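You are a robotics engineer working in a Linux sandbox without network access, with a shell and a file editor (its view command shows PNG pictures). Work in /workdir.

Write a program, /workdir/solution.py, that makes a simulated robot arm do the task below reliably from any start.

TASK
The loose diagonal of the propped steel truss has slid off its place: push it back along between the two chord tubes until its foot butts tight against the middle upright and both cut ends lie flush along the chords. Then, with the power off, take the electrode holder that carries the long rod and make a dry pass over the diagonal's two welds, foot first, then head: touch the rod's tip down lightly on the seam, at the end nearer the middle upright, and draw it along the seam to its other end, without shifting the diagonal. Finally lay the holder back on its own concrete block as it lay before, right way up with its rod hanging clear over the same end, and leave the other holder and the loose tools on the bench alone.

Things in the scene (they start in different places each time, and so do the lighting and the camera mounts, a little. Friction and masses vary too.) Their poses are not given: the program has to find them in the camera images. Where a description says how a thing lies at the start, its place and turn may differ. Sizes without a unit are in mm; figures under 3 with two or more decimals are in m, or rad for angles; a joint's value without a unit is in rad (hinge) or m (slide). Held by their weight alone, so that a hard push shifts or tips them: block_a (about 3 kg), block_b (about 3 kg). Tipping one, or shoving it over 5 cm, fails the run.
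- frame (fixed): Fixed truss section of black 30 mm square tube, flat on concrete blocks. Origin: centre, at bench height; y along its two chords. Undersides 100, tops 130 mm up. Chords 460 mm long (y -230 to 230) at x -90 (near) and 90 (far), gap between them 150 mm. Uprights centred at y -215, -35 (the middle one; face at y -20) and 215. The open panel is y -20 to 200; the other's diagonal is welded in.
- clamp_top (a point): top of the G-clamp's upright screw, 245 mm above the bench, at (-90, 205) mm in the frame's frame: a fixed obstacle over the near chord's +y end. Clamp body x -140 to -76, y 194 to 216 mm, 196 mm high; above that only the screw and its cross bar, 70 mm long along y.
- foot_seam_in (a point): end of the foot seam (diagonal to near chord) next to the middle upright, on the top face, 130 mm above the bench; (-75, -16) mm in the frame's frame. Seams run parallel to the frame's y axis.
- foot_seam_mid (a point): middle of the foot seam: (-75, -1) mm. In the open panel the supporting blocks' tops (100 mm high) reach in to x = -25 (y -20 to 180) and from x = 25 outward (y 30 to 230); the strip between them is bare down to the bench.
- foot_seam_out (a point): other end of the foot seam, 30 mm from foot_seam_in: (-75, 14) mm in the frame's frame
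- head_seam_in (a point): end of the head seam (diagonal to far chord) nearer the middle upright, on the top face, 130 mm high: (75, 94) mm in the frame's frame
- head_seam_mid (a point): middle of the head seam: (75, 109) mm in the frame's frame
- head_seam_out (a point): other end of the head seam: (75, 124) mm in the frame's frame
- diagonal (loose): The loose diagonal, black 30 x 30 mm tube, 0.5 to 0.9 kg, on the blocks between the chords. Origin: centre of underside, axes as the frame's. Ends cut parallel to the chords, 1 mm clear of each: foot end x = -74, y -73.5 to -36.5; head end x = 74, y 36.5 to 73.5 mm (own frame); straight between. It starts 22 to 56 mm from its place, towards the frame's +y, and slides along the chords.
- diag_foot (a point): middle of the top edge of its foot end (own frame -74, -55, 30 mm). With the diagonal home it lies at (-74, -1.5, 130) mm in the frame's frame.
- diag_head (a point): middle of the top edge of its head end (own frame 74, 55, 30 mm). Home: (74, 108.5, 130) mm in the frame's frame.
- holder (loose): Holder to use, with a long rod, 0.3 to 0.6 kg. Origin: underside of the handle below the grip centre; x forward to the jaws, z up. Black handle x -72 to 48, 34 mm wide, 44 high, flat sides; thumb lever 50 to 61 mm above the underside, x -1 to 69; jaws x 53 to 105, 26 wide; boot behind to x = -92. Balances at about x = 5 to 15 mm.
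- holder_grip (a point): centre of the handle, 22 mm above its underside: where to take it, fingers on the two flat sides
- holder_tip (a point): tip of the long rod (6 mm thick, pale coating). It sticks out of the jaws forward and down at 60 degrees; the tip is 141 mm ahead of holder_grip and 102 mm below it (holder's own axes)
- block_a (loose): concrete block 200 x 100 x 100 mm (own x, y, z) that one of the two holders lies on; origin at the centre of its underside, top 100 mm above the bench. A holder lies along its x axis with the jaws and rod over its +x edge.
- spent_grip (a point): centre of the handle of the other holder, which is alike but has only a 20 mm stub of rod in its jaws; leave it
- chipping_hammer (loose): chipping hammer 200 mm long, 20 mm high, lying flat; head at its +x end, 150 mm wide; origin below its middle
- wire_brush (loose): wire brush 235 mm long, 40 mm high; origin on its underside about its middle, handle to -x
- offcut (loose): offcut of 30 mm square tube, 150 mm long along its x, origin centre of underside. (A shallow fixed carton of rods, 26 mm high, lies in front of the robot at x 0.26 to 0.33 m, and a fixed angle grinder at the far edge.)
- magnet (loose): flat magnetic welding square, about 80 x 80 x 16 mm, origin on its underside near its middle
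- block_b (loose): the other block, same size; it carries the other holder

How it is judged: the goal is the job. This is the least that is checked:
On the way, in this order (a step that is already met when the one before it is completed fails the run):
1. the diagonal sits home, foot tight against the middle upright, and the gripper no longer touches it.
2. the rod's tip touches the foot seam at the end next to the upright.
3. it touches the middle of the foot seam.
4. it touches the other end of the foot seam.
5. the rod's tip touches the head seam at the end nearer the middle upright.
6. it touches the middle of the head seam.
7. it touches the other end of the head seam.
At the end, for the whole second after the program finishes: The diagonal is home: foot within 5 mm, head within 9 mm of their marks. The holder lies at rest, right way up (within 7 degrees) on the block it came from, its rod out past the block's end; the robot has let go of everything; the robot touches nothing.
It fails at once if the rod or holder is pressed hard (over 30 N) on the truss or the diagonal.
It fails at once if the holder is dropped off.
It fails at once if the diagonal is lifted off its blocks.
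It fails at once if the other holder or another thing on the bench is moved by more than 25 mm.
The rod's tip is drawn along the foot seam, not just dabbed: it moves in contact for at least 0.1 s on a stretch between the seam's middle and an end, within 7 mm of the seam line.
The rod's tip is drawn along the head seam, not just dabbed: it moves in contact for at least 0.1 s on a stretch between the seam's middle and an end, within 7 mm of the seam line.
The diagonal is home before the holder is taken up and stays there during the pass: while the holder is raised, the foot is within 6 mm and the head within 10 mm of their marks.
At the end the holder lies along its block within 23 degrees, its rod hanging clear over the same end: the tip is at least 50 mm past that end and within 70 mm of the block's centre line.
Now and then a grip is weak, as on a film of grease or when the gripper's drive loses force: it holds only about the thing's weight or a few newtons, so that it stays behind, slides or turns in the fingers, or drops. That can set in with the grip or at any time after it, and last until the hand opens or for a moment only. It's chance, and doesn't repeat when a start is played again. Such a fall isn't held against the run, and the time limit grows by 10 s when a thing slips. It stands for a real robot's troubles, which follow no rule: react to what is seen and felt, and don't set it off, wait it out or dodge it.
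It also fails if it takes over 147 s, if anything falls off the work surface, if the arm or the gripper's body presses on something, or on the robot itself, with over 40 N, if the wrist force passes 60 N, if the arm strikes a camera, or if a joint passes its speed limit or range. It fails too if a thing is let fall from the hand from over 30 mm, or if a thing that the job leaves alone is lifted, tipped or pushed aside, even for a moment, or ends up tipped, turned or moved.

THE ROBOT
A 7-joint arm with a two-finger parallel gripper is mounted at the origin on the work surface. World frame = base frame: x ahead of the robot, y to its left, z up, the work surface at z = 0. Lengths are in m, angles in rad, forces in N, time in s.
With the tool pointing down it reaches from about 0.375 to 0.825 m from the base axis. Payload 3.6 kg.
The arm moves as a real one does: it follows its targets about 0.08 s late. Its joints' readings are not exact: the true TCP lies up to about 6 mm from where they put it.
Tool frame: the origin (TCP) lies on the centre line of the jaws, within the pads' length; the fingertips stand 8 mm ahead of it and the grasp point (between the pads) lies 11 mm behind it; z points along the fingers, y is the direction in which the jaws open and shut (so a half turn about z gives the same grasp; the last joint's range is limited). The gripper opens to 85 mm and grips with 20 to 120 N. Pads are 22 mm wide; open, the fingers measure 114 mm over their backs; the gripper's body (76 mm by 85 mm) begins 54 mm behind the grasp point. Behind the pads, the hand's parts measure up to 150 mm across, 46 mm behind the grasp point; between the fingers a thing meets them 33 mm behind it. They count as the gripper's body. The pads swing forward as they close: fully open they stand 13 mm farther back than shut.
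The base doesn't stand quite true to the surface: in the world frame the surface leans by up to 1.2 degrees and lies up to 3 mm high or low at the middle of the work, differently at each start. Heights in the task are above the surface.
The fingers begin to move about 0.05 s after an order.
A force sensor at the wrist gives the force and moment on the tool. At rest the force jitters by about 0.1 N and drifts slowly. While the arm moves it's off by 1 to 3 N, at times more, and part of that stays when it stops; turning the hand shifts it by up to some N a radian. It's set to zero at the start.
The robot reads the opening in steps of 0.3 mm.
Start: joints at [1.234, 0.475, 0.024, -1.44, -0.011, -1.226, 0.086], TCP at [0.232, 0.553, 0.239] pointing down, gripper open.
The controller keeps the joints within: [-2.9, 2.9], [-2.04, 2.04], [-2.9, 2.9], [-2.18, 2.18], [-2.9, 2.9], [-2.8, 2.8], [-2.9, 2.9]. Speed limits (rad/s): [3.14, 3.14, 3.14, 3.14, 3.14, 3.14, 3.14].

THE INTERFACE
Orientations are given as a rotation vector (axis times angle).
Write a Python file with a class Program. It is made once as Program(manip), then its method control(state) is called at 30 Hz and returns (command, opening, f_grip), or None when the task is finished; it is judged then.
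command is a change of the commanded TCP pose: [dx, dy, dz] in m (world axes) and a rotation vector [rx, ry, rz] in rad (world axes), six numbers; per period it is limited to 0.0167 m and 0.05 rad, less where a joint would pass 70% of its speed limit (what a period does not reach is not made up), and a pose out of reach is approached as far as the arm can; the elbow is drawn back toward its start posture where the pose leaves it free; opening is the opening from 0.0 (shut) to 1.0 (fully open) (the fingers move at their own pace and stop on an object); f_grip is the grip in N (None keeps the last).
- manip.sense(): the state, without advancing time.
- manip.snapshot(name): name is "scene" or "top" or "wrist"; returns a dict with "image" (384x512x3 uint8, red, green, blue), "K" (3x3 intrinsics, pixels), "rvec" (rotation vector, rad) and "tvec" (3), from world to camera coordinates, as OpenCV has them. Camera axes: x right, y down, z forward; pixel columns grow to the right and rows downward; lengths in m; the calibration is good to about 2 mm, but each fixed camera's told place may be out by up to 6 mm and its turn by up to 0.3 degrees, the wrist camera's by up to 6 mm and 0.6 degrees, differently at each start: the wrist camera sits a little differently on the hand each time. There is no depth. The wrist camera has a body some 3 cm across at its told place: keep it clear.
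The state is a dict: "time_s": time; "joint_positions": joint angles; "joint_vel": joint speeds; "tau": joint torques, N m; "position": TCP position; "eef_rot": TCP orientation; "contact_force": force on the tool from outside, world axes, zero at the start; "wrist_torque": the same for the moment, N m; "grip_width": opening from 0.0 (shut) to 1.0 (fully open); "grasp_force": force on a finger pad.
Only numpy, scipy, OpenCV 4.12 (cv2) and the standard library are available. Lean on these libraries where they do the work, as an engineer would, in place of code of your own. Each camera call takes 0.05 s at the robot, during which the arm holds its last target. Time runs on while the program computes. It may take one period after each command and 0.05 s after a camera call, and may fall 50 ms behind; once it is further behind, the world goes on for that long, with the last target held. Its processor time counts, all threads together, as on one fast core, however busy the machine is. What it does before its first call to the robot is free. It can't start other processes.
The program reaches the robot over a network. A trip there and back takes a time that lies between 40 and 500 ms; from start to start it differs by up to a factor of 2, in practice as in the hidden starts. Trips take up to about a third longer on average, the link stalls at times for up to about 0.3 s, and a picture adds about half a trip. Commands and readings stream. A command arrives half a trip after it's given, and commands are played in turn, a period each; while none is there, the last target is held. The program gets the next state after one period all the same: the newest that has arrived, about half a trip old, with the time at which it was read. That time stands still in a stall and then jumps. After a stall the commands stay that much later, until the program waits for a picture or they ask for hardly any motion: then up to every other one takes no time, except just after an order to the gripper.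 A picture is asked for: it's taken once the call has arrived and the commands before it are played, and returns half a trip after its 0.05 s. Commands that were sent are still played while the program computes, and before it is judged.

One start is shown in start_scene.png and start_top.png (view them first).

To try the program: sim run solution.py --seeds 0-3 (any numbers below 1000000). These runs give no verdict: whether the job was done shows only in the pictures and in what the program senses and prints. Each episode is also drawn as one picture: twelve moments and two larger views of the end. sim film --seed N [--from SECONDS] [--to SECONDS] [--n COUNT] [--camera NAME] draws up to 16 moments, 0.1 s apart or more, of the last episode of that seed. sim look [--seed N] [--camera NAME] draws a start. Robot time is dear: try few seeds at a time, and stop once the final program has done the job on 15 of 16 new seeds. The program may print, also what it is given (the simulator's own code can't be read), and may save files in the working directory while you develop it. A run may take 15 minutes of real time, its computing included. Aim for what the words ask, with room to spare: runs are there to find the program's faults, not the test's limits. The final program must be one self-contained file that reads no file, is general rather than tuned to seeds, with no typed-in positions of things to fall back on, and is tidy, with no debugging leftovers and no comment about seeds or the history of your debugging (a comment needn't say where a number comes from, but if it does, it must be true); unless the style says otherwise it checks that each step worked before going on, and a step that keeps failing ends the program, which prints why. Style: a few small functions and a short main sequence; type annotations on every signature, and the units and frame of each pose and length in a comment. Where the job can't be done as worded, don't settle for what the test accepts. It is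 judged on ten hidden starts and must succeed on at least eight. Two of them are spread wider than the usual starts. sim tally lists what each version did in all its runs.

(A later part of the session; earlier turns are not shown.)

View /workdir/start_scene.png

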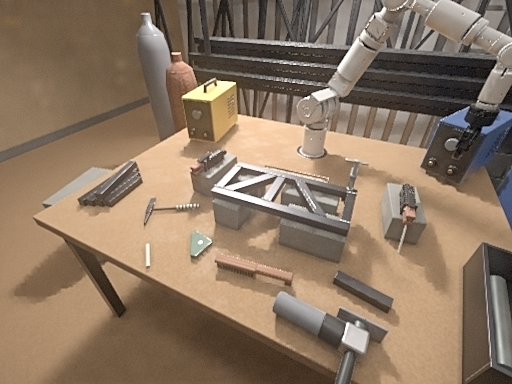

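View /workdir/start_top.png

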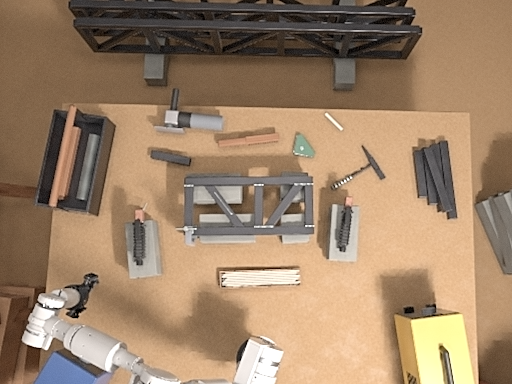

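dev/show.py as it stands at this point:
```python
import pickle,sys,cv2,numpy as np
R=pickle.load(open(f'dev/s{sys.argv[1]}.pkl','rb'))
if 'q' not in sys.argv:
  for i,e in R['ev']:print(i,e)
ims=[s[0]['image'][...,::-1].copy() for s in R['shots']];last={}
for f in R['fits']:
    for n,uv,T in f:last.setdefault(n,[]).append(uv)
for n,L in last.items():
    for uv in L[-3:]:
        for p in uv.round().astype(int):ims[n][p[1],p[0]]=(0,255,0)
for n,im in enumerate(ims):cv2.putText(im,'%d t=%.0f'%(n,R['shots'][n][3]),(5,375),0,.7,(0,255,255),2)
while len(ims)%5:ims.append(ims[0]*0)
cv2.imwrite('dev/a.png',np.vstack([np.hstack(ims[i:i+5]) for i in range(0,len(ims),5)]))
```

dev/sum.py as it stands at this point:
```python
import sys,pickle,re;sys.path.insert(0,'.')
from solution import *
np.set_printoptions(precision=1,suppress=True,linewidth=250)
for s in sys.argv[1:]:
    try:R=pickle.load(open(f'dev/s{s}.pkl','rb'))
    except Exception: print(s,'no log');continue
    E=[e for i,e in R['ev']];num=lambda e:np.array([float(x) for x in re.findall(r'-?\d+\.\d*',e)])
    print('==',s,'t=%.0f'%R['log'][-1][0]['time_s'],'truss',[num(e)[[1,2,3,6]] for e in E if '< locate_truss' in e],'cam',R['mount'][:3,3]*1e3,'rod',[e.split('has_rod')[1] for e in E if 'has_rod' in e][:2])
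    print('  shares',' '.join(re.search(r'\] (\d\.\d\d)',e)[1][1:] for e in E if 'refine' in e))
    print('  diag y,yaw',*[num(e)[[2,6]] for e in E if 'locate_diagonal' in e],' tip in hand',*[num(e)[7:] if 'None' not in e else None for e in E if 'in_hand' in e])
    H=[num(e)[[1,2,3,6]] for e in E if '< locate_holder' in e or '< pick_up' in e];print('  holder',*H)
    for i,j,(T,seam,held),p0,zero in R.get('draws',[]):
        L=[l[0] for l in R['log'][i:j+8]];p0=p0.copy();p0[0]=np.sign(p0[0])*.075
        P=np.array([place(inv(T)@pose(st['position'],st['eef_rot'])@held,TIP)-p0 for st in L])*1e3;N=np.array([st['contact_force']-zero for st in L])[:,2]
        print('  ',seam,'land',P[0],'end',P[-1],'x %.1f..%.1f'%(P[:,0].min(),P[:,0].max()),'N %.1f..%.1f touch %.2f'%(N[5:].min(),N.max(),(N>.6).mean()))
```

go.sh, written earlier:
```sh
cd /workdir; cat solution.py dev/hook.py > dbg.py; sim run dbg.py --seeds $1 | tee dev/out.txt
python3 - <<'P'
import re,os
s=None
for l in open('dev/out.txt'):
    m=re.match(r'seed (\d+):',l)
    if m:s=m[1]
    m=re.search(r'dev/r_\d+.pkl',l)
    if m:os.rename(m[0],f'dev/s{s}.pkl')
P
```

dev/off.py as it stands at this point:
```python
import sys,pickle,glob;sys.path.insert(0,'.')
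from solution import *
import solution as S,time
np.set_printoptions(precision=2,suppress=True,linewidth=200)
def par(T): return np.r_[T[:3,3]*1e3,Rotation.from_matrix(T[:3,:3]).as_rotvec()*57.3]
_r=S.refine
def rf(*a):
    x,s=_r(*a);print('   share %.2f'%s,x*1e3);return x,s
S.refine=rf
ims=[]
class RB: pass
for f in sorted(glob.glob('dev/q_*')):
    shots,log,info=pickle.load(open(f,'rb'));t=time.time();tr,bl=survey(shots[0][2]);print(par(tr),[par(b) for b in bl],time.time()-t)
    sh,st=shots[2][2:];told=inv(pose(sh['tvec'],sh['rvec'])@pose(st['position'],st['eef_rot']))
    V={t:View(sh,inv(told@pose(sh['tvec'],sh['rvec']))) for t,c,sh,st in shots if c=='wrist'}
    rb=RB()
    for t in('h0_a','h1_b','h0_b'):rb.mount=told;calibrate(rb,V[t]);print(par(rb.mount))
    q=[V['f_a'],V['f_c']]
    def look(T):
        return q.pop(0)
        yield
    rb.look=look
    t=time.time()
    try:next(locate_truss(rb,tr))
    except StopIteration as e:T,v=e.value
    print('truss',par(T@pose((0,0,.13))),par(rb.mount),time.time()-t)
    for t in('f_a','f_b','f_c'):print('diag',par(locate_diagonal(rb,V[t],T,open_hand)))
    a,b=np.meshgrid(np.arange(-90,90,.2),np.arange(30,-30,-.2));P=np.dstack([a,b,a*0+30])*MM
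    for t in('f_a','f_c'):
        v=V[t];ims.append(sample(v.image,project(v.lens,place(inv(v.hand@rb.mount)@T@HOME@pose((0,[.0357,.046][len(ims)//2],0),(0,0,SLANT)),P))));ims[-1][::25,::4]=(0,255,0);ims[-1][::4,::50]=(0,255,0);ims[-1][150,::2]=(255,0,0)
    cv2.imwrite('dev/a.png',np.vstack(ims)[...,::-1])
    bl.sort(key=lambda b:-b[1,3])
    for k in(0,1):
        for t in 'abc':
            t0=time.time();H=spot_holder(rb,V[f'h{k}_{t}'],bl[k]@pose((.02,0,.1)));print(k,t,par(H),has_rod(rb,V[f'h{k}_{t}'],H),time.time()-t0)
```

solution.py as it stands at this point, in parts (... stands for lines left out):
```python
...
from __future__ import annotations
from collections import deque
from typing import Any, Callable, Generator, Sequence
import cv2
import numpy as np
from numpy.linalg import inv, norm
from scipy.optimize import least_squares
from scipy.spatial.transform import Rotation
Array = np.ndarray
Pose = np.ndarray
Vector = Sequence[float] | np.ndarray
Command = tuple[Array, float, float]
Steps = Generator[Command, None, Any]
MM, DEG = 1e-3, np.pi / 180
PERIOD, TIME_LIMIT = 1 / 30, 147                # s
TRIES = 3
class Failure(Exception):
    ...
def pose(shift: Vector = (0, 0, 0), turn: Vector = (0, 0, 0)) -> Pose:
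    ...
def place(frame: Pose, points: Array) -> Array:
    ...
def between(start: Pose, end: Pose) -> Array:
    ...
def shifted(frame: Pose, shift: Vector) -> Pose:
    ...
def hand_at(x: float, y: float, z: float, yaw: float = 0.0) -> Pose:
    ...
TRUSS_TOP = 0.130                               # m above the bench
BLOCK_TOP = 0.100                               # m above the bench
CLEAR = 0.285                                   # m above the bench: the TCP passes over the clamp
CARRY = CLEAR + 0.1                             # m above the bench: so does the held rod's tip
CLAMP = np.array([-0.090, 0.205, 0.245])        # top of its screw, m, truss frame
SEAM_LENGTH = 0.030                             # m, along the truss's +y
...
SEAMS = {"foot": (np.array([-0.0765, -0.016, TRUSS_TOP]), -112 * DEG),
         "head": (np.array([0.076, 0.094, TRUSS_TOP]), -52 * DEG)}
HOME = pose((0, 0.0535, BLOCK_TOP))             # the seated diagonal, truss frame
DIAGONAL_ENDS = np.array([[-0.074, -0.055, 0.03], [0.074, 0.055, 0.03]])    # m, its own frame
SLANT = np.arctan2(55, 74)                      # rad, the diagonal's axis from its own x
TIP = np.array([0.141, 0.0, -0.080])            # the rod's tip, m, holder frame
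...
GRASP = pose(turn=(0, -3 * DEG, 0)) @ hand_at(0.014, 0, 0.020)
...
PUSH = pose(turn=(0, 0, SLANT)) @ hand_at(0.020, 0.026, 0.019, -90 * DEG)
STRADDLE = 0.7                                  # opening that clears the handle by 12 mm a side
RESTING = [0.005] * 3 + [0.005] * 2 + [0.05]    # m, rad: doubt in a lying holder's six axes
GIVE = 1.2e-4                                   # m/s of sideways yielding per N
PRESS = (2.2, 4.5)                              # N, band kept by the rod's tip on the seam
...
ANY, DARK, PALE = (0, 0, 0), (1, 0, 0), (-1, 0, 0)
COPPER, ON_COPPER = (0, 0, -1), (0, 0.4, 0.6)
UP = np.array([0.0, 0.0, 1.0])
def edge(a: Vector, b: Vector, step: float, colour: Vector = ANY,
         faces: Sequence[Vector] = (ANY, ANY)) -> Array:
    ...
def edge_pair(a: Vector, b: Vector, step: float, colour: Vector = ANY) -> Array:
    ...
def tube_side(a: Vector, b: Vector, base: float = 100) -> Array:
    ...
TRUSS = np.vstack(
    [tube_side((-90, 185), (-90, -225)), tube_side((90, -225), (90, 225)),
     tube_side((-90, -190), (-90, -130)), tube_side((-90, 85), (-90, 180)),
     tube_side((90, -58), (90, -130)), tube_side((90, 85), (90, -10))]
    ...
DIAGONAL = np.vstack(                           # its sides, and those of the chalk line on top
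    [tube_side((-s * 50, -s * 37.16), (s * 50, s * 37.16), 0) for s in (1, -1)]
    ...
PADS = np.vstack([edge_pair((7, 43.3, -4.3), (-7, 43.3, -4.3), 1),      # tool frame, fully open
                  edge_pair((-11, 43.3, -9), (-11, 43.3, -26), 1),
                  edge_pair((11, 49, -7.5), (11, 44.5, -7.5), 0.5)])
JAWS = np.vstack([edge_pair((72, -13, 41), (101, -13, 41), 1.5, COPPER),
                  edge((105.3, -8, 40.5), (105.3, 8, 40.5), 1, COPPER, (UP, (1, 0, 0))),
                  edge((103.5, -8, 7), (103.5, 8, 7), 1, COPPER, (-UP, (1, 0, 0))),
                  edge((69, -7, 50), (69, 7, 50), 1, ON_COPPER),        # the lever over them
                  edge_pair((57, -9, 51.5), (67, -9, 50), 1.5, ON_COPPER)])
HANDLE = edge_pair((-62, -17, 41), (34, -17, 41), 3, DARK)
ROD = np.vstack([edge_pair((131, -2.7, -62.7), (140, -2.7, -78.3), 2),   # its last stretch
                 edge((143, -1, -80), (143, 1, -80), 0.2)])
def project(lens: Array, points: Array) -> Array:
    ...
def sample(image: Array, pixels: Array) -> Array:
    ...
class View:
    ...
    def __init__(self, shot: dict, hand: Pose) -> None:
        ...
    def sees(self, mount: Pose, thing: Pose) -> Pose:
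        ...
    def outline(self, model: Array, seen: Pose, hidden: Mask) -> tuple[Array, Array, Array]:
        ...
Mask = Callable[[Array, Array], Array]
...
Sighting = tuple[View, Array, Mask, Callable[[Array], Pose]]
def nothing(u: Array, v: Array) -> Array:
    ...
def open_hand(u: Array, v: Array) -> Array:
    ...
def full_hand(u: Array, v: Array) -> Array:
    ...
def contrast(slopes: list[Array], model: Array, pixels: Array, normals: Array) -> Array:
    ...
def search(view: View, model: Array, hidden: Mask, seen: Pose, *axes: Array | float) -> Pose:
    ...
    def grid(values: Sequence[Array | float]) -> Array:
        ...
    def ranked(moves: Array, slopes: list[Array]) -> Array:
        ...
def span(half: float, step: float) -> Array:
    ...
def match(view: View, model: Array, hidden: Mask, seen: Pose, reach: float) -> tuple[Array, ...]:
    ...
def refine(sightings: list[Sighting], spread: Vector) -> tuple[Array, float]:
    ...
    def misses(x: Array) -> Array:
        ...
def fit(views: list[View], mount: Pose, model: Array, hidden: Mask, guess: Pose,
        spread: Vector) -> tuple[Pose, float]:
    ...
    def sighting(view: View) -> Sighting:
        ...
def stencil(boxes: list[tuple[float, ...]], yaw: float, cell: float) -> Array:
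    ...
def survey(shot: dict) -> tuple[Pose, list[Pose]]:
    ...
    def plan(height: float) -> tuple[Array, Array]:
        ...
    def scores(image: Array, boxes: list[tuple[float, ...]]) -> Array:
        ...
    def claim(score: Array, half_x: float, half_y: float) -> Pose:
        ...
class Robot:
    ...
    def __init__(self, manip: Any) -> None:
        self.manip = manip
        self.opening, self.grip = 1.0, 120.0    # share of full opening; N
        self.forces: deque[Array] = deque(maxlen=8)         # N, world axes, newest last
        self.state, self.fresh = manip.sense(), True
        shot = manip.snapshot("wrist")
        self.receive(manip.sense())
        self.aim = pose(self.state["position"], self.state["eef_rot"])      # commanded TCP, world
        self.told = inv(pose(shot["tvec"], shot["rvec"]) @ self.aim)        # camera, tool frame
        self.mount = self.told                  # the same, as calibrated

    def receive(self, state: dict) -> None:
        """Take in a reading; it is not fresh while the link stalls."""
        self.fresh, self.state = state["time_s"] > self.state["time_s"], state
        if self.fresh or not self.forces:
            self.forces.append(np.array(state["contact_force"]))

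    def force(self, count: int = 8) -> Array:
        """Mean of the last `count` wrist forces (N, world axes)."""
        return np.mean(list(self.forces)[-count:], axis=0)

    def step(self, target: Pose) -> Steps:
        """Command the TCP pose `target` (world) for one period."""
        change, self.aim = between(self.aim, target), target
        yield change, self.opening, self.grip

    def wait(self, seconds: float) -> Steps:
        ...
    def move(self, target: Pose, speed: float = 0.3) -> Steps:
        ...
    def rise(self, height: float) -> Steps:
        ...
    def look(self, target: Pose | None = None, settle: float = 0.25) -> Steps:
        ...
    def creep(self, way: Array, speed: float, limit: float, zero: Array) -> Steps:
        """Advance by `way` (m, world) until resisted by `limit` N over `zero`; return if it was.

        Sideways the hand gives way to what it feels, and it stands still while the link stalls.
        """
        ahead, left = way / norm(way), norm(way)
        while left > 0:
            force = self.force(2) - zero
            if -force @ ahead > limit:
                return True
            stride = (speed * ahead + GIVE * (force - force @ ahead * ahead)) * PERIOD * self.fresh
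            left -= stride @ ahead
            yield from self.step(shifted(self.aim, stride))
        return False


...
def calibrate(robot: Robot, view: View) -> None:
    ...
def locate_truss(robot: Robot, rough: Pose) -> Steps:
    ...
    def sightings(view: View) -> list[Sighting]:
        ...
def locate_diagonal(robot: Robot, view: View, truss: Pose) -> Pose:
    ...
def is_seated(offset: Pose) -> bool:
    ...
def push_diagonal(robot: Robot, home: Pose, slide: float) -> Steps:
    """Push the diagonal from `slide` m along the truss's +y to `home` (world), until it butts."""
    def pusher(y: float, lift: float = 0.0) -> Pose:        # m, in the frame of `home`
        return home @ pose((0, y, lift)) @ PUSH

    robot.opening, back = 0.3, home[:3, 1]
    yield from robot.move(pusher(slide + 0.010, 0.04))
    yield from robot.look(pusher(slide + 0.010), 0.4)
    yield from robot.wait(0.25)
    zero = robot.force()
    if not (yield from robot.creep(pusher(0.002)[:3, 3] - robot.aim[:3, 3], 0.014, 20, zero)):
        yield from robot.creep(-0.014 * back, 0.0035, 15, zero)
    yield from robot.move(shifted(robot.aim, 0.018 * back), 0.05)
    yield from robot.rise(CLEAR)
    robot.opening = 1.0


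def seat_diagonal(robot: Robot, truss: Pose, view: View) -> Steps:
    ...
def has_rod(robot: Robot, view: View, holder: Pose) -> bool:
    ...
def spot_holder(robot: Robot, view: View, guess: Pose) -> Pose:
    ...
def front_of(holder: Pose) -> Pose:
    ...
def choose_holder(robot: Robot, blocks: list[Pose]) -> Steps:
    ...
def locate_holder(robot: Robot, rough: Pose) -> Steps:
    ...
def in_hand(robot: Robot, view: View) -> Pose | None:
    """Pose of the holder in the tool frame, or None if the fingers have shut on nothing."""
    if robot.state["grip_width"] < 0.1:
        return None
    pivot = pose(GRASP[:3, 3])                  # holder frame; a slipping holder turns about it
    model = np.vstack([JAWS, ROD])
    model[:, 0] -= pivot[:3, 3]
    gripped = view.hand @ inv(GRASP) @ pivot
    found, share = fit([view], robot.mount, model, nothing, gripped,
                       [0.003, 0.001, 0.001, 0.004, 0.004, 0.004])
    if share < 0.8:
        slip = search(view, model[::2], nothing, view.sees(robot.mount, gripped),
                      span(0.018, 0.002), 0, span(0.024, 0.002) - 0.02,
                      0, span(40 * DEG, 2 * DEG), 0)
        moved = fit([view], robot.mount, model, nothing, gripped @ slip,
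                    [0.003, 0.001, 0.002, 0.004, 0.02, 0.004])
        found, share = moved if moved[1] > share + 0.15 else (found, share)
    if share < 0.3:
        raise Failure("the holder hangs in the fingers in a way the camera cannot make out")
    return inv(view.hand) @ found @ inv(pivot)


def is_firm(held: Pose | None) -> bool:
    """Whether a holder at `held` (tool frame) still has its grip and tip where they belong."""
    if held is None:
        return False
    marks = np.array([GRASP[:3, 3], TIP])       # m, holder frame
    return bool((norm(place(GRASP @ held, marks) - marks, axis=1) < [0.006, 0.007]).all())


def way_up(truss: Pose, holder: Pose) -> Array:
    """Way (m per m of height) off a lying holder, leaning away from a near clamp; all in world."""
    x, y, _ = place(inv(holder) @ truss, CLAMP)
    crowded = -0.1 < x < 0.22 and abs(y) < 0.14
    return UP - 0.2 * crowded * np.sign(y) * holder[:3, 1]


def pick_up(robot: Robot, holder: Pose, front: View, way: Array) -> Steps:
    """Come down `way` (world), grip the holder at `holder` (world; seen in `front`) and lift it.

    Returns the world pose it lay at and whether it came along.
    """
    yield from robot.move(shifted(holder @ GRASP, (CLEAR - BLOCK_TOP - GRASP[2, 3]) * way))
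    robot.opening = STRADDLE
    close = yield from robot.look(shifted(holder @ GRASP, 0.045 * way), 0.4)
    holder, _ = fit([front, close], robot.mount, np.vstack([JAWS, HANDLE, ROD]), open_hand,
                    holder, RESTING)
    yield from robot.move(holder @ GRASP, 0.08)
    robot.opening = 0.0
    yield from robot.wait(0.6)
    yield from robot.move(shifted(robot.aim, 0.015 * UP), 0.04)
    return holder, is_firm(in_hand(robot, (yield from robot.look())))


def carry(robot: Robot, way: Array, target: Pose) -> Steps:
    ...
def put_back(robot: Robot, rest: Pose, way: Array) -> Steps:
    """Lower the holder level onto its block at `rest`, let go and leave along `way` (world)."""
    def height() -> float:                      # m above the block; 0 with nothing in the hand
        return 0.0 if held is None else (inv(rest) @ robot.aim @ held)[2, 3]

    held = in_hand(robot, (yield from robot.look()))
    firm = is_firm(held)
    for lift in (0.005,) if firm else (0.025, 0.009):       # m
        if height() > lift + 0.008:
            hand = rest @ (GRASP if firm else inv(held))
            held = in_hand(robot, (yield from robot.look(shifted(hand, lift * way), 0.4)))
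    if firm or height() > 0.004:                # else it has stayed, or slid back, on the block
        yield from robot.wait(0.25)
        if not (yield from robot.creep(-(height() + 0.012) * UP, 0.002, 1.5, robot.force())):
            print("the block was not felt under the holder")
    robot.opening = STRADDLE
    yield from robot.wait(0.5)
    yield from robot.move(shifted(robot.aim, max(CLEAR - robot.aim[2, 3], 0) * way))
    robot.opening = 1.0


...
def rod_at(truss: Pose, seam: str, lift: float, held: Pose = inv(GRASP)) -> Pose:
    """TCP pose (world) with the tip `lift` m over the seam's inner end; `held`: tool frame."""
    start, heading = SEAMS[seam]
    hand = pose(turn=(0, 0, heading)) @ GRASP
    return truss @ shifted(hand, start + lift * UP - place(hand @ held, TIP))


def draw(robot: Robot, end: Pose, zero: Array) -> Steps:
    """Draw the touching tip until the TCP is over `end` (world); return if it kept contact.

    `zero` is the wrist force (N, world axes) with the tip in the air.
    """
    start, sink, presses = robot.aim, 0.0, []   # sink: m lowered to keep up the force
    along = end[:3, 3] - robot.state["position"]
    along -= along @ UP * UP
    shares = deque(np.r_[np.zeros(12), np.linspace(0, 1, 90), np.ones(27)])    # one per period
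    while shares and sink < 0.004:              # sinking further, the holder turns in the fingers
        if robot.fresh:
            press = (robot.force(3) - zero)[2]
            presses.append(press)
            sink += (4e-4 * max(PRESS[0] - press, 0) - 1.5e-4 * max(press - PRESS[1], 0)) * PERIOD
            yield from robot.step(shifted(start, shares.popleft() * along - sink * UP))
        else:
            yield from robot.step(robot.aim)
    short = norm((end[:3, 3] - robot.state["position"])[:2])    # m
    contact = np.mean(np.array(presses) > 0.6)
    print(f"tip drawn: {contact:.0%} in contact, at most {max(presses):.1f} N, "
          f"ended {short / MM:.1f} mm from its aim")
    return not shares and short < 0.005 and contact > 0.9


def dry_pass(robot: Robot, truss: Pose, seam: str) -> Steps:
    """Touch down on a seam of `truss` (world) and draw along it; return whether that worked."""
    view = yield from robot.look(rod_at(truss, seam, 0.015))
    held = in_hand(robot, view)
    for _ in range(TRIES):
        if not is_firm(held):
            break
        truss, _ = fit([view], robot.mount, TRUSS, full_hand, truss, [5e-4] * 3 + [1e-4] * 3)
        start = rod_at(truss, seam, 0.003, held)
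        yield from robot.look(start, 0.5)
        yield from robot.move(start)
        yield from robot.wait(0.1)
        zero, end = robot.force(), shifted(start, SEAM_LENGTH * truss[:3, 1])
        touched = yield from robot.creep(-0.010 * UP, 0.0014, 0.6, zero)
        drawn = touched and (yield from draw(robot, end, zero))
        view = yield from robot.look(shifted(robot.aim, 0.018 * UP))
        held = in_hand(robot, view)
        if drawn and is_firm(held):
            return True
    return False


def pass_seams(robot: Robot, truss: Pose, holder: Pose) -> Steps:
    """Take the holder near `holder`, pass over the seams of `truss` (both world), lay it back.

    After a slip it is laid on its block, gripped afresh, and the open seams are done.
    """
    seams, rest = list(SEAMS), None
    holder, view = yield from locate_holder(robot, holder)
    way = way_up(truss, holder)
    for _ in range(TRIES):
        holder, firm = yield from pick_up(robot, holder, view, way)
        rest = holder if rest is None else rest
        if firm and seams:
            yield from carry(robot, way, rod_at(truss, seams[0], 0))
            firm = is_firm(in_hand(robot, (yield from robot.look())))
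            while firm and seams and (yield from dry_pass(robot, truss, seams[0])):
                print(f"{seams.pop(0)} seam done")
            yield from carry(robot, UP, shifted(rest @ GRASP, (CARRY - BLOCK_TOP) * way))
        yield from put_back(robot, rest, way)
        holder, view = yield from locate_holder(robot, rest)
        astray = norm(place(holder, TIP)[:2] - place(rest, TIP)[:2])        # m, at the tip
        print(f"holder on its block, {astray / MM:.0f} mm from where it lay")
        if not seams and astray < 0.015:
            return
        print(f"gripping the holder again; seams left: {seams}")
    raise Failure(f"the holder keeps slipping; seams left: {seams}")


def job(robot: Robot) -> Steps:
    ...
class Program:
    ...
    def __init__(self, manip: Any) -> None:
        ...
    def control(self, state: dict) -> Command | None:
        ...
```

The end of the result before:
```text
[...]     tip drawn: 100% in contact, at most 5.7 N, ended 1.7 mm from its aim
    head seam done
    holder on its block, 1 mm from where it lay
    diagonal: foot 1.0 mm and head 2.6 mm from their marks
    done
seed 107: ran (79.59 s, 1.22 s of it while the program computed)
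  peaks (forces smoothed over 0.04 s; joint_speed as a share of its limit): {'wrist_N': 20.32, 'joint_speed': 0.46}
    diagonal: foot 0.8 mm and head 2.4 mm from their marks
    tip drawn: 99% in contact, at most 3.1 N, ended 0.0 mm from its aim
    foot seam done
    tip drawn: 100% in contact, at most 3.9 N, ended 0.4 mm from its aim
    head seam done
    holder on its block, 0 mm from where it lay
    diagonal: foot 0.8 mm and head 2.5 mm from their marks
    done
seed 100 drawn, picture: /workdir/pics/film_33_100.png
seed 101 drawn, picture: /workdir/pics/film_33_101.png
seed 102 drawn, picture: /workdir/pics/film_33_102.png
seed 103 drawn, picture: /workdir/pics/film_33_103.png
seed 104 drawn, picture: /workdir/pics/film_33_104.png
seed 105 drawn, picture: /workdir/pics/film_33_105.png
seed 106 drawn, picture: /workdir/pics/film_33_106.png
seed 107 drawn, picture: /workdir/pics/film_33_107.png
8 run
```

```bash
cd /workdir; sim film --seed 105 --from 26 --to 86 --n 16 --camera wrist; sim film --seed 106 --from 44 --to 92 --n 16 --camera wrist; python3 -c "
import cv2,numpy as np,glob,os
f=[max(glob.glob(f'pics/part_*_{s}.png'),key=os.path.getmtime) for s in (105,106)]
cv2.imwrite('dev/a.png',np.vstack([cv2.imread(x) for x in f]))"
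```

View /workdir/dev/a.png

```text
picture: /workdir/pics/part_1_105.png
picture: /workdir/pics/part_2_106.png
```

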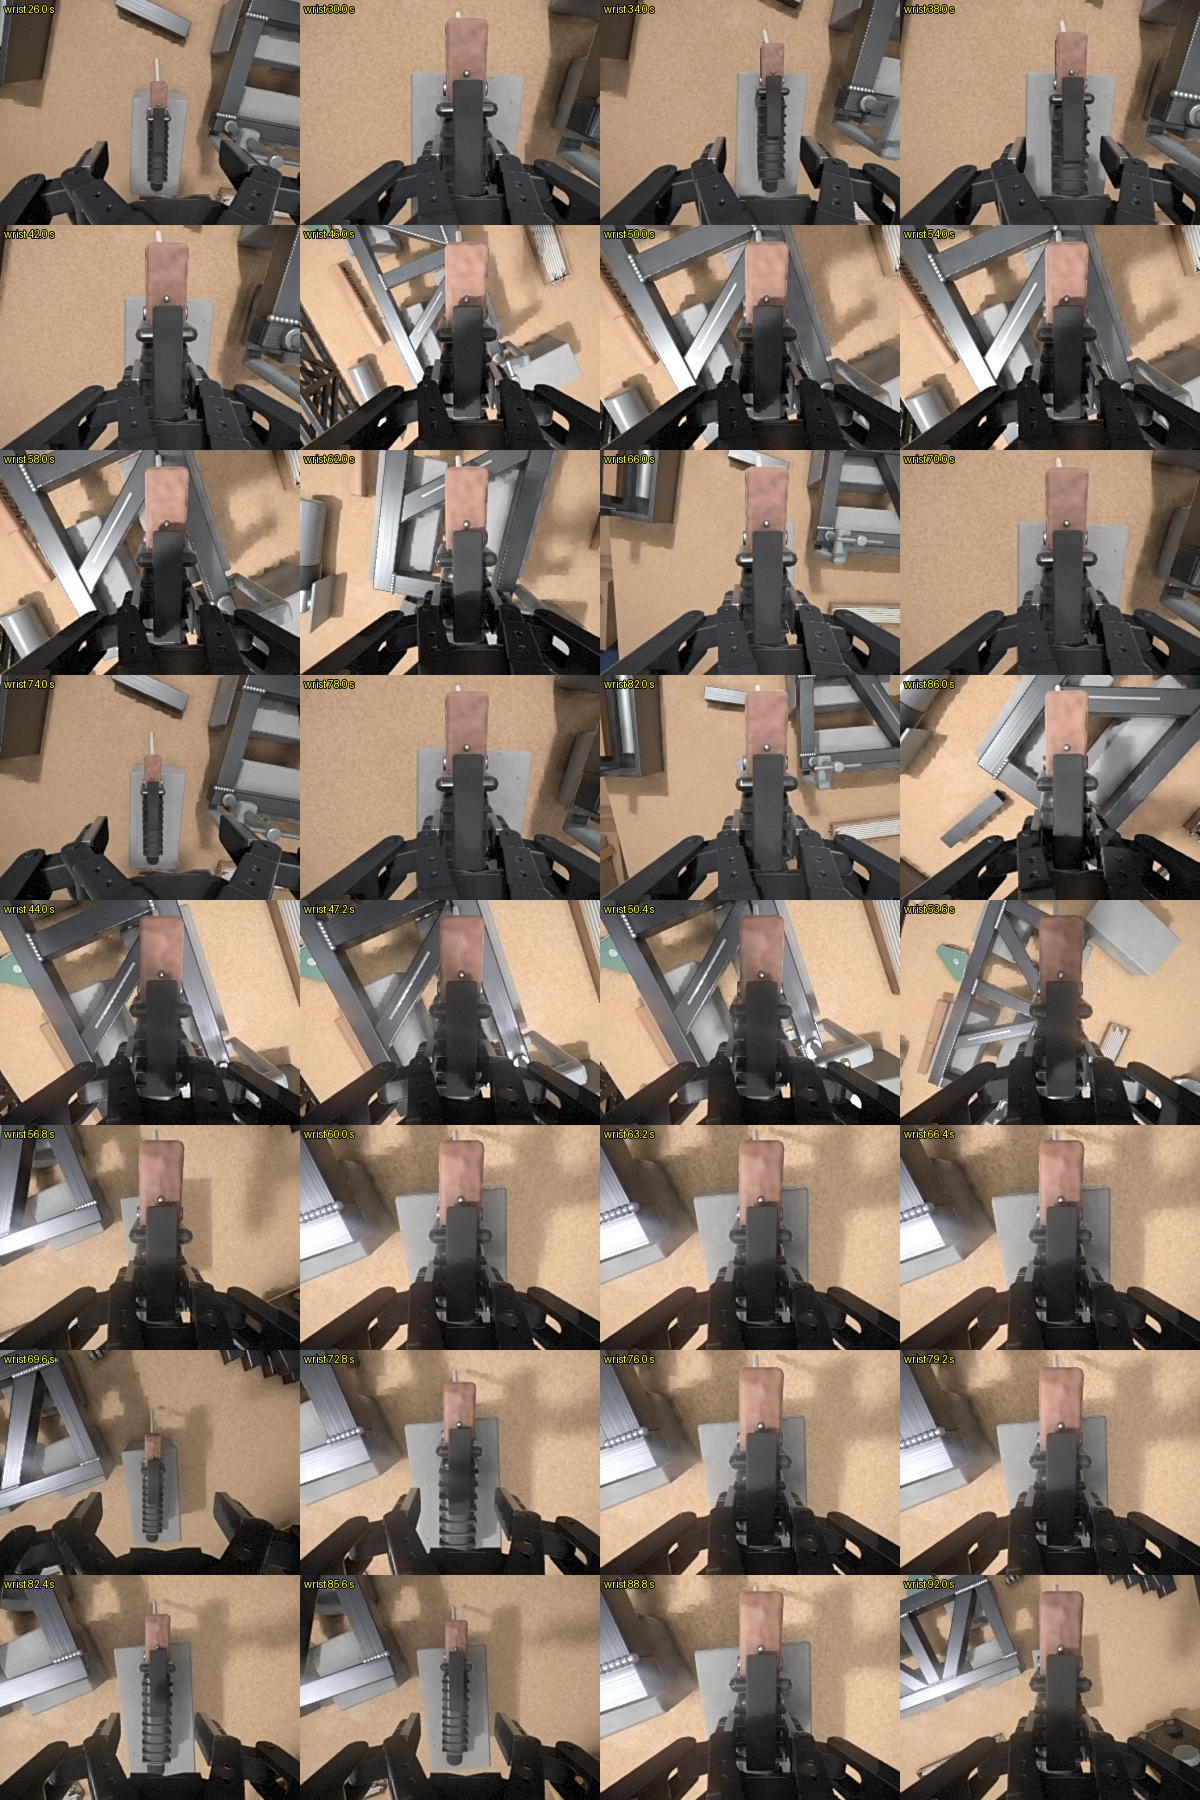

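```bash
cd /workdir; bash dev/go.sh 105-106 | grep -E "^seed.*ran|again"; for s in 105 106; do python3 dev/show.py $s | grep -E "in_hand|< pick|< locate_h|< creep|calibrate|< locate_truss" | cut -c1-150; done; python3 dev/sum.py 105 106 | grep -v "tip in"
```

```text
seed 105: ran (87.76 s, 1.24 s of it while the program computed)
seed 106: ran (83.38 s, 1.3 s of it while the program computed)
81 4.3 calibrate [  67.75  -10.91 -134.02  -12.3   -12.34   89.34]
182 9.2 < locate_truss (array([605.48,  45.47,   1.74,   0.05,   1.  ,   0.34]), array([  68.54,  -10.45, -133.43,  -12.49,  -12.5 ,   89.8 ]))
327 15.9 < creep (False, array([607.65, 141.32, 121.91]), array([ 0.75, -1.99, -1.66]))
450 20.0 < creep (True, array([607.45, 129.98, 122.74]), array([-2.2 , 11.92,  2.04]))
566 24.7 < locate_holder [459.07 359.3  102.93   0.08  -0.57  10.93]
693 30.6 in_hand (array([-0.2 ,  0.14, -3.35,  0.15, -0.06,  0.13]), array([-0.12,  0.68, -3.2 ]))
693 30.6 < pick_up (array([458.36, 359.07, 102.15,  -0.26,  -0.13,  10.87]), True)
833 36.0 in_hand (array([-0.28,  0.33, -2.38,  0.13, -0.1 ,  0.19]), array([-0.15,  0.97, -2.14]))
868 38.0 in_hand (array([-0.32,  0.14, -1.64,  0.  ,  0.  ,  0.18]), array([-0.32,  0.59, -1.64]))
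913 40.8 < creep (True, array([579.63, 147.23, 239.99]), array([-0.68, -3.89, -4.07]))
1071 46.2 in_hand (array([-0.19,  0.05, -2.34,  0.1 , -0.02,  0.21]), array([-0.17,  0.71, -2.3 ]))
1223 52.6 < creep (True, array([579.57, 146.09, 234.25]), array([-0.56, -3.32, -3.92]))
1377 57.8 in_hand (array([-0.21,  0.06, -2.31,  0.13, -0.03,  0.2 ]), array([-0.17,  0.73, -2.24]))
1427 60.1 in_hand (array([-0.4 ,  0.1 , -1.6 ,  0.16,  0.04,  0.31]), array([-0.46,  1.09, -1.7 ]))
1565 66.2 < creep (True, array([605.56, 239.64, 234.79]), array([ 1.07, -2.99, -4.01]))
1718 71.2 in_hand (array([-0.35,  0.08, -1.31,  0.15,  0.04,  0.37]), array([-0.4 ,  1.18, -1.4 ]))
1795 74.4 in_hand (array([-0.02,  0.3 , -3.59,  0.14, -0.04,  0.07]), array([ 0.03,  0.66, -3.5 ]))
1849 77.1 in_hand (array([-0.22,  0.16, -3.34,  0.15, -0.06,  0.14]), array([-0.14,  0.72, -3.21]))
1932 80.6 < creep (True, array([471.09, 363.33, 123.82]), array([ 1.05, -1.64, -2.7 ]))
2003 83.0 < locate_holder [457.89 361.69 100.14  -0.23  -0.37  11.02]
93 4.8 calibrate [  68.85   -6.34 -132.76  -12.3   -12.33   89.34]
199 10.1 < locate_truss (array([613.55, -76.74,  -1.14,   0.95,  -0.77,  -0.8 ]), array([  69.07,   -7.15, -132.5 ,  -12.68,  -12.24,   89.26]))
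341 16.6 < creep (False, array([613.99,  16.99, 120.9 ]), array([ 1.58, -0.42,  0.23]))
465 20.6 < creep (True, array([612.72,   5.02, 120.86]), array([-0.24, 12.84,  2.49]))
601 26.0 < locate_holder [ 445.7  -368.42   95.88   -0.03   -0.2   -19.81]
727 31.7 in_hand (array([ 0.94, -0.21, -1.8 ,  0.16, -0.48,  0.25]), array([ 1.6 ,  0.63, -0.61]))
727 31.7 < pick_up (array([ 445.61, -368.31,   92.55,    0.51,   -0.8 ,  -19.83]), True)
863 36.8 in_hand (array([ 0.98, -0.23, -1.67,  0.24, -0.51,  0.2 ]), array([ 1.7 ,  0.59, -0.4 ]))
898 38.8 in_hand (array([ 0.94, -0.28, -0.84, -0.07, -0.59,  0.12]), array([ 1.76, -0.08,  0.63]))
1019 44.6 < creep (True, array([583.66,  22.17, 230.03]), array([ 0.27, -3.11, -3.87]))
1174 49.8 in_hand (array([ 1.  , -0.35, -1.16,  0.06, -0.6 ,  0.19]), array([1.82, 0.2 , 0.31]))
1224 52.2 in_hand (array([ 1.1 , -0.21, -0.15,  0.03, -0.39,  0.14]), array([1.64, 0.17, 0.81]))
1367 58.3 < creep (True, array([609.28, 116.12, 231.32]), array([ 1.4 , -2.06, -4.36]))
1521 63.5 in_hand (array([ 1.02, -0.16, -1.45,  0.1 , -0.53,  0.1 ]), array([ 1.75,  0.21, -0.13]))
1658 68.9 in_hand (array([ 1.07, -0.09, -2.  ,  0.13, -0.49,  0.16]), array([ 1.76,  0.49, -0.78]))
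1712 71.5 in_hand (array([ 0.93, -0.18, -1.79,  0.15, -0.45,  0.25]), array([ 1.55,  0.63, -0.68]))
1816 75.6 < creep (True, array([ 456.97, -373.18,  113.4 ]), array([ 1.32, -0.64, -2.62]))
1886 78.0 < locate_holder [ 446.09 -368.47   93.06    0.5    -0.92  -19.72]
== 105 t=85 truss [array([605.5,  45.5,   1.7,   0.3])] cam [  68.5  -10.4 -133.4] rod [' (True, 0.27)', ' (True, 0.29)']
  shares .82 .84 .89 .86 .84 .89 .90 .89 .94 .88 .83 .94 .94 .86 .87 .93 .94 .90 .91 .94 .81 .93
  holder [459.1 359.3 102.9  10.9] [458.4 359.1 102.2  10.9] [457.9 361.7 100.1  11. ]
   foot land [-1.   0.2  4.8] end [-1.  30.8  1.5] x -2.0..-0.9 N -0.3..0.7 touch 0.03
   foot land [-1.7 -1.4 -1.2] end [-1.9 30.3 -2.1] x -4.4..-1.1 N 2.1..5.3 touch 1.00
   head land [2.3 0.4 0.5] end [ 1.3 30.3 -0.7] x 1.2..3.1 N 1.1..5.4 touch 1.00
== 106 t=81 truss [array([613.5, -76.7,  -1.1,  -0.8])] cam [  69.1   -7.1 -132.5] rod [' (False, 0.01)', ' (True, 0.25)']
  shares .00 .83 .91 .86 .93 .97 .83 .82 .00 .89 .80 .78 .91 .94 .83 .88 .96 .96 .99 .88 .95
  holder [ 445.7 -368.4   95.9  -19.8] [ 445.6 -368.3   92.5  -19.8] [ 446.1 -368.5   93.1  -19.7]
   foot land [-1.5 -1.6  0. ] end [-0.1 33.7 -1.7] x -3.7..-0.1 N 1.6..8.1 touch 1.00
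   head land [ 2.4  0.4 -0. ] end [-1.7 34.4 -2.6] x -1.8..4.0 N -0.4..8.9 touch 0.97
```

```bash
cd /workdir; python3 - <<'E'
s=open('solution.py').read()
def r(a,b):
    global s
    assert a in s,a
    s=s.replace(a,b)
def rep(a,b,new):
    global s
    i=s.index(a);j=s.index(b,i);s=s[:i]+new+s[j:]
r("TRIES = 3","TRIES = 4")
r('''    def force(self, count: int = 8) -> Array:
        """Mean of the last `count` wrist forces (N, world axes)."""
        return np.mean(list(self.forces)[-count:], axis=0)
''','''    def force(self) -> Array:
        """The wrist force (N, world axes), smoothed over three readings."""
        return np.mean(list(self.forces)[-3:], axis=0)

    def tare(self) -> Steps:
        """Hold still and return the mean of new wrist forces (N, world axes)."""
        self.forces.clear()
        while len(self.forces) < self.forces.maxlen:
            yield from self.step(self.aim)
        return np.mean(self.forces, axis=0)
''')
r("deque(maxlen=8) ","deque(maxlen=10)")
r("if self.fresh or not self.forces:","if self.fresh:")
r("self.force(2)","self.force()");r("robot.force(3)","robot.force()")
r("""    yield from robot.wait(0.25)
    zero = robot.force()
""","""    zero = yield from robot.tare()
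""")
rep("def is_firm(","def way_up(",'''def slip(before: Pose, held: Pose | None) -> float:
    """How far (m) the holder's grip or tip has moved between two poses in the tool frame."""
    if held is None:
        return np.inf
    marks = np.array([GRASP[:3, 3], TIP])       # m, holder frame
    return float(norm(place(held, marks) - place(before, marks), axis=1).max())


def is_firm(held: Pose | None) -> bool:
    """Report whether a holder at `held` (tool frame) still sits as it was meant to be gripped."""
    moved = slip(inv(GRASP), held)
    if moved > 0.008:
        print("the hand is empty" if held is None else f"the holder sits {moved / MM:.0f} mm off")
    return moved <= 0.008


''')
r("        slip = search(view, model[::2]","        move = search(view, model[::2]");r("gripped @ slip,","gripped @ move,")
rep("    firm = is_firm(held)\n    for lift","    robot.opening = STRADDLE\n    yield from robot.wait(0.5)",'''    firm = is_firm(held)
    for lift in (0.005,) if firm else (0.025, 0.009):       # m
        if height() > lift + 0.008:
            view = yield from robot.look(shifted(rest @ inv(held), lift * way), 0.4)
            held = in_hand(robot, view)
    if firm or height() > 0.004:                # else it has stayed, or slid back, on the block
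        zero = yield from robot.tare()
        if not (yield from robot.creep(-(height() + 0.012) * UP, 0.0022, 1.5, zero)):
            print("the block was not felt under the holder")
''')
rep("def draw(","def pass_seams(",'''def draw(robot: Robot, end: Pose, zero: Array) -> Steps:
    """Once the tip bears, draw it until the TCP is over `end` (world); return if it kept contact.

    `zero` is the wrist force (N, world axes) with the tip in the air.
    """
    start, sink, presses = robot.aim, 0.0, []   # sink: m lowered to keep up the force
    along = (end[:3, 3] - robot.state["position"]) * [1, 1, 0]
    shares = deque(np.r_[np.zeros(8), np.linspace(0, 1, 90), np.ones(27)])      # one per period
    while shares:
        if not robot.fresh:
            yield from robot.step(robot.aim)
            continue
        press = (robot.force() - zero)[2]
        if presses or press > 1.5:
            presses.append(press)
        sink += (4e-4 * max(PRESS[0] - press, 0) - 1.5e-4 * max(press - PRESS[1], 0)) * PERIOD
        if sink > 0.004:
            print("the tip does not bear on the seam")
            return False
        share = shares.popleft() if presses else 0.0
        yield from robot.step(shifted(start, share * along - sink * UP))
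    short = norm((end[:3, 3] - robot.state["position"])[:2])    # m
    contact = np.mean(np.array(presses) > 0.6)
    print(f"tip drawn: {contact:.0%} in contact, at most {max(presses):.1f} N, "
          f"ended {short / MM:.1f} mm from its aim")
    return short < 0.005 and contact > 0.9


def dry_pass(robot: Robot, truss: Pose, seam: str) -> Steps:
    """Touch down on a seam of `truss` (world) and draw along it; return whether that worked."""
    view = yield from robot.look(rod_at(truss, seam, 0.015))
    held = in_hand(robot, view)
    for _ in range(TRIES):
        if not is_firm(held):
            break
        truss, _ = fit([view], robot.mount, TRUSS, full_hand, truss, [5e-4] * 3 + [1e-4] * 3)
        start = rod_at(truss, seam, 0.003, held)
        yield from robot.look(start, 0.5)
        yield from robot.move(start)
        zero = yield from robot.tare()
        drawn = ((yield from robot.creep(-0.010 * UP, 0.0014, 0.65, zero))
                 and (yield from draw(robot, shifted(start, SEAM_LENGTH * truss[:3, 1]), zero)))
        view = yield from robot.look(shifted(robot.aim, 0.018 * UP))
        before, held = held, in_hand(robot, view)
        if slip(before, held) > 0.004:
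            print(f"the holder slipped on the {seam} seam")
            break
        if drawn:
            return True
    return False


''')
open('solution.py','w').write(s)
E
awk 'length>100{print FNR": "length}' solution.py; python3 -c "import solution"; sim run solution.py --seeds 200-207 | grep -v -E "printed|drawn, picture|seam done"
```

```text
seed 200: ran (89.28 s, 1.51 s of it while the program computed)
  peaks (forces smoothed over 0.04 s; joint_speed as a share of its limit): {'wrist_N': 18.31, 'joint_speed': 0.51}
    diagonal: foot 1.0 mm and head 2.9 mm from their marks
    tip drawn: 100% in contact, at most 8.6 N, ended 0.3 mm from its aim
    tip drawn: 100% in contact, at most 5.2 N, ended 0.3 mm from its aim
    holder on its block, 1 mm from where it lay
    diagonal: foot 1.2 mm and head 3.3 mm from their marks
    done
seed 201: ran (76.77 s, 1.18 s of it while the program computed)
  peaks (forces smoothed over 0.04 s; joint_speed as a share of its limit): {'wrist_N': 17.84, 'joint_speed': 0.4}
    diagonal: foot 0.7 mm and head 2.1 mm from their marks
    tip drawn: 100% in contact, at most 4.5 N, ended 0.1 mm from its aim
    tip drawn: 100% in contact, at most 4.8 N, ended 0.4 mm from its aim
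    holder on its block, 1 mm from where it lay
    diagonal: foot 0.8 mm and head 2.2 mm from their marks
    done
seed 202: ran (79.96 s, 1.04 s of it while the program computed)
  peaks (forces smoothed over 0.04 s; joint_speed as a share of its limit): {'wrist_N': 17.65, 'joint_speed': 0.55}
    diagonal: foot 0.8 mm and head 2.4 mm from their marks
    tip drawn: 100% in contact, at most 4.9 N, ended 0.8 mm from its aim
    tip drawn: 100% in contact, at most 4.0 N, ended 0.2 mm from its aim
    holder on its block, 1 mm from where it lay
    diagonal: foot 0.8 mm and head 2.3 mm from their marks
    done
seed 203: ran (106.33 s, 2.04 s of it while the program computed)
  peaks (forces smoothed over 0.04 s; joint_speed as a share of its limit): {'wrist_N': 17.59, 'joint_speed': 0.39}
    diagonal: foot 0.7 mm and head 1.9 mm from their marks
    the holder sits 16 mm off
    the holder sits 9 mm off
    holder on its block, 1 mm from where it lay
    gripping the holder again; seams left: ['foot', 'head']
    tip drawn: 99% in contact, at most 3.8 N, ended 0.3 mm from its aim
    tip drawn: 100% in contact, at most 3.9 N, ended 0.1 mm from its aim
    holder on its block, 4 mm from where it lay
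    diagonal: foot 0.7 mm and head 2.0 mm from their marks
    done
seed 204: ran (78.74 s, 1.01 s of it while the program computed)
  peaks (forces smoothed over 0.04 s; joint_speed as a share of its limit): {'wrist_N': 17.97, 'joint_speed': 0.39}
    diagonal: foot 0.9 mm and head 2.7 mm from their marks
    tip drawn: 100% in contact, at most 4.8 N, ended 0.4 mm from its aim
    tip drawn: 100% in contact, at most 4.6 N, ended 0.2 mm from its aim
    holder on its block, 2 mm from where it lay
    diagonal: foot 0.9 mm and head 2.8 mm from their marks
    done
seed 205: stopped at 157.01 s: out of time (157.01 s, 3.21 s of it while the program computed)
  peaks (forces smoothed over 0.04 s; joint_speed as a share of its limit): {'wrist_N': 18.45, 'joint_speed': 0.4}
    diagonal: foot 0.8 mm and head 2.4 mm from their marks
    the holder sits 12 mm off
    holder on its block, 2 mm from where it lay
    gripping the holder again; seams left: ['foot', 'head']
    tip drawn: 100% in contact, at most 5.7 N, ended 0.1 mm from its aim
    tip drawn: 100% in contact, at most 5.4 N, ended 0.1 mm from its aim
seed 206: ran (82.8 s, 1.23 s of it while the program computed)
  peaks (forces smoothed over 0.04 s; joint_speed as a share of its limit): {'wrist_N': 17.12, 'joint_speed': 0.39}
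    diagonal: foot 0.9 mm and head 2.7 mm from their marks
    tip drawn: 98% in contact, at most 3.9 N, ended 0.3 mm from its aim
    tip drawn: 100% in contact, at most 4.3 N, ended 0.1 mm from its aim
    holder on its block, 4 mm from where it lay
    diagonal: foot 1.1 mm and head 2.9 mm from their marks
    done
seed 207: ran (81.7 s, 1.58 s of it while the program computed)
  peaks (forces smoothed over 0.04 s; joint_speed as a share of its limit): {'wrist_N': 17.76, 'joint_speed': 0.38}
    diagonal: foot 1.1 mm and head 2.9 mm from their marks
    tip drawn: 100% in contact, at most 3.7 N, ended 0.2 mm from its aim
    tip drawn: 100% in contact, at most 4.1 N, ended 0.1 mm from its aim
    holder on its block, 2 mm from where it lay
    diagonal: foot 0.9 mm and head 2.3 mm from their marks
    done
8 run
```

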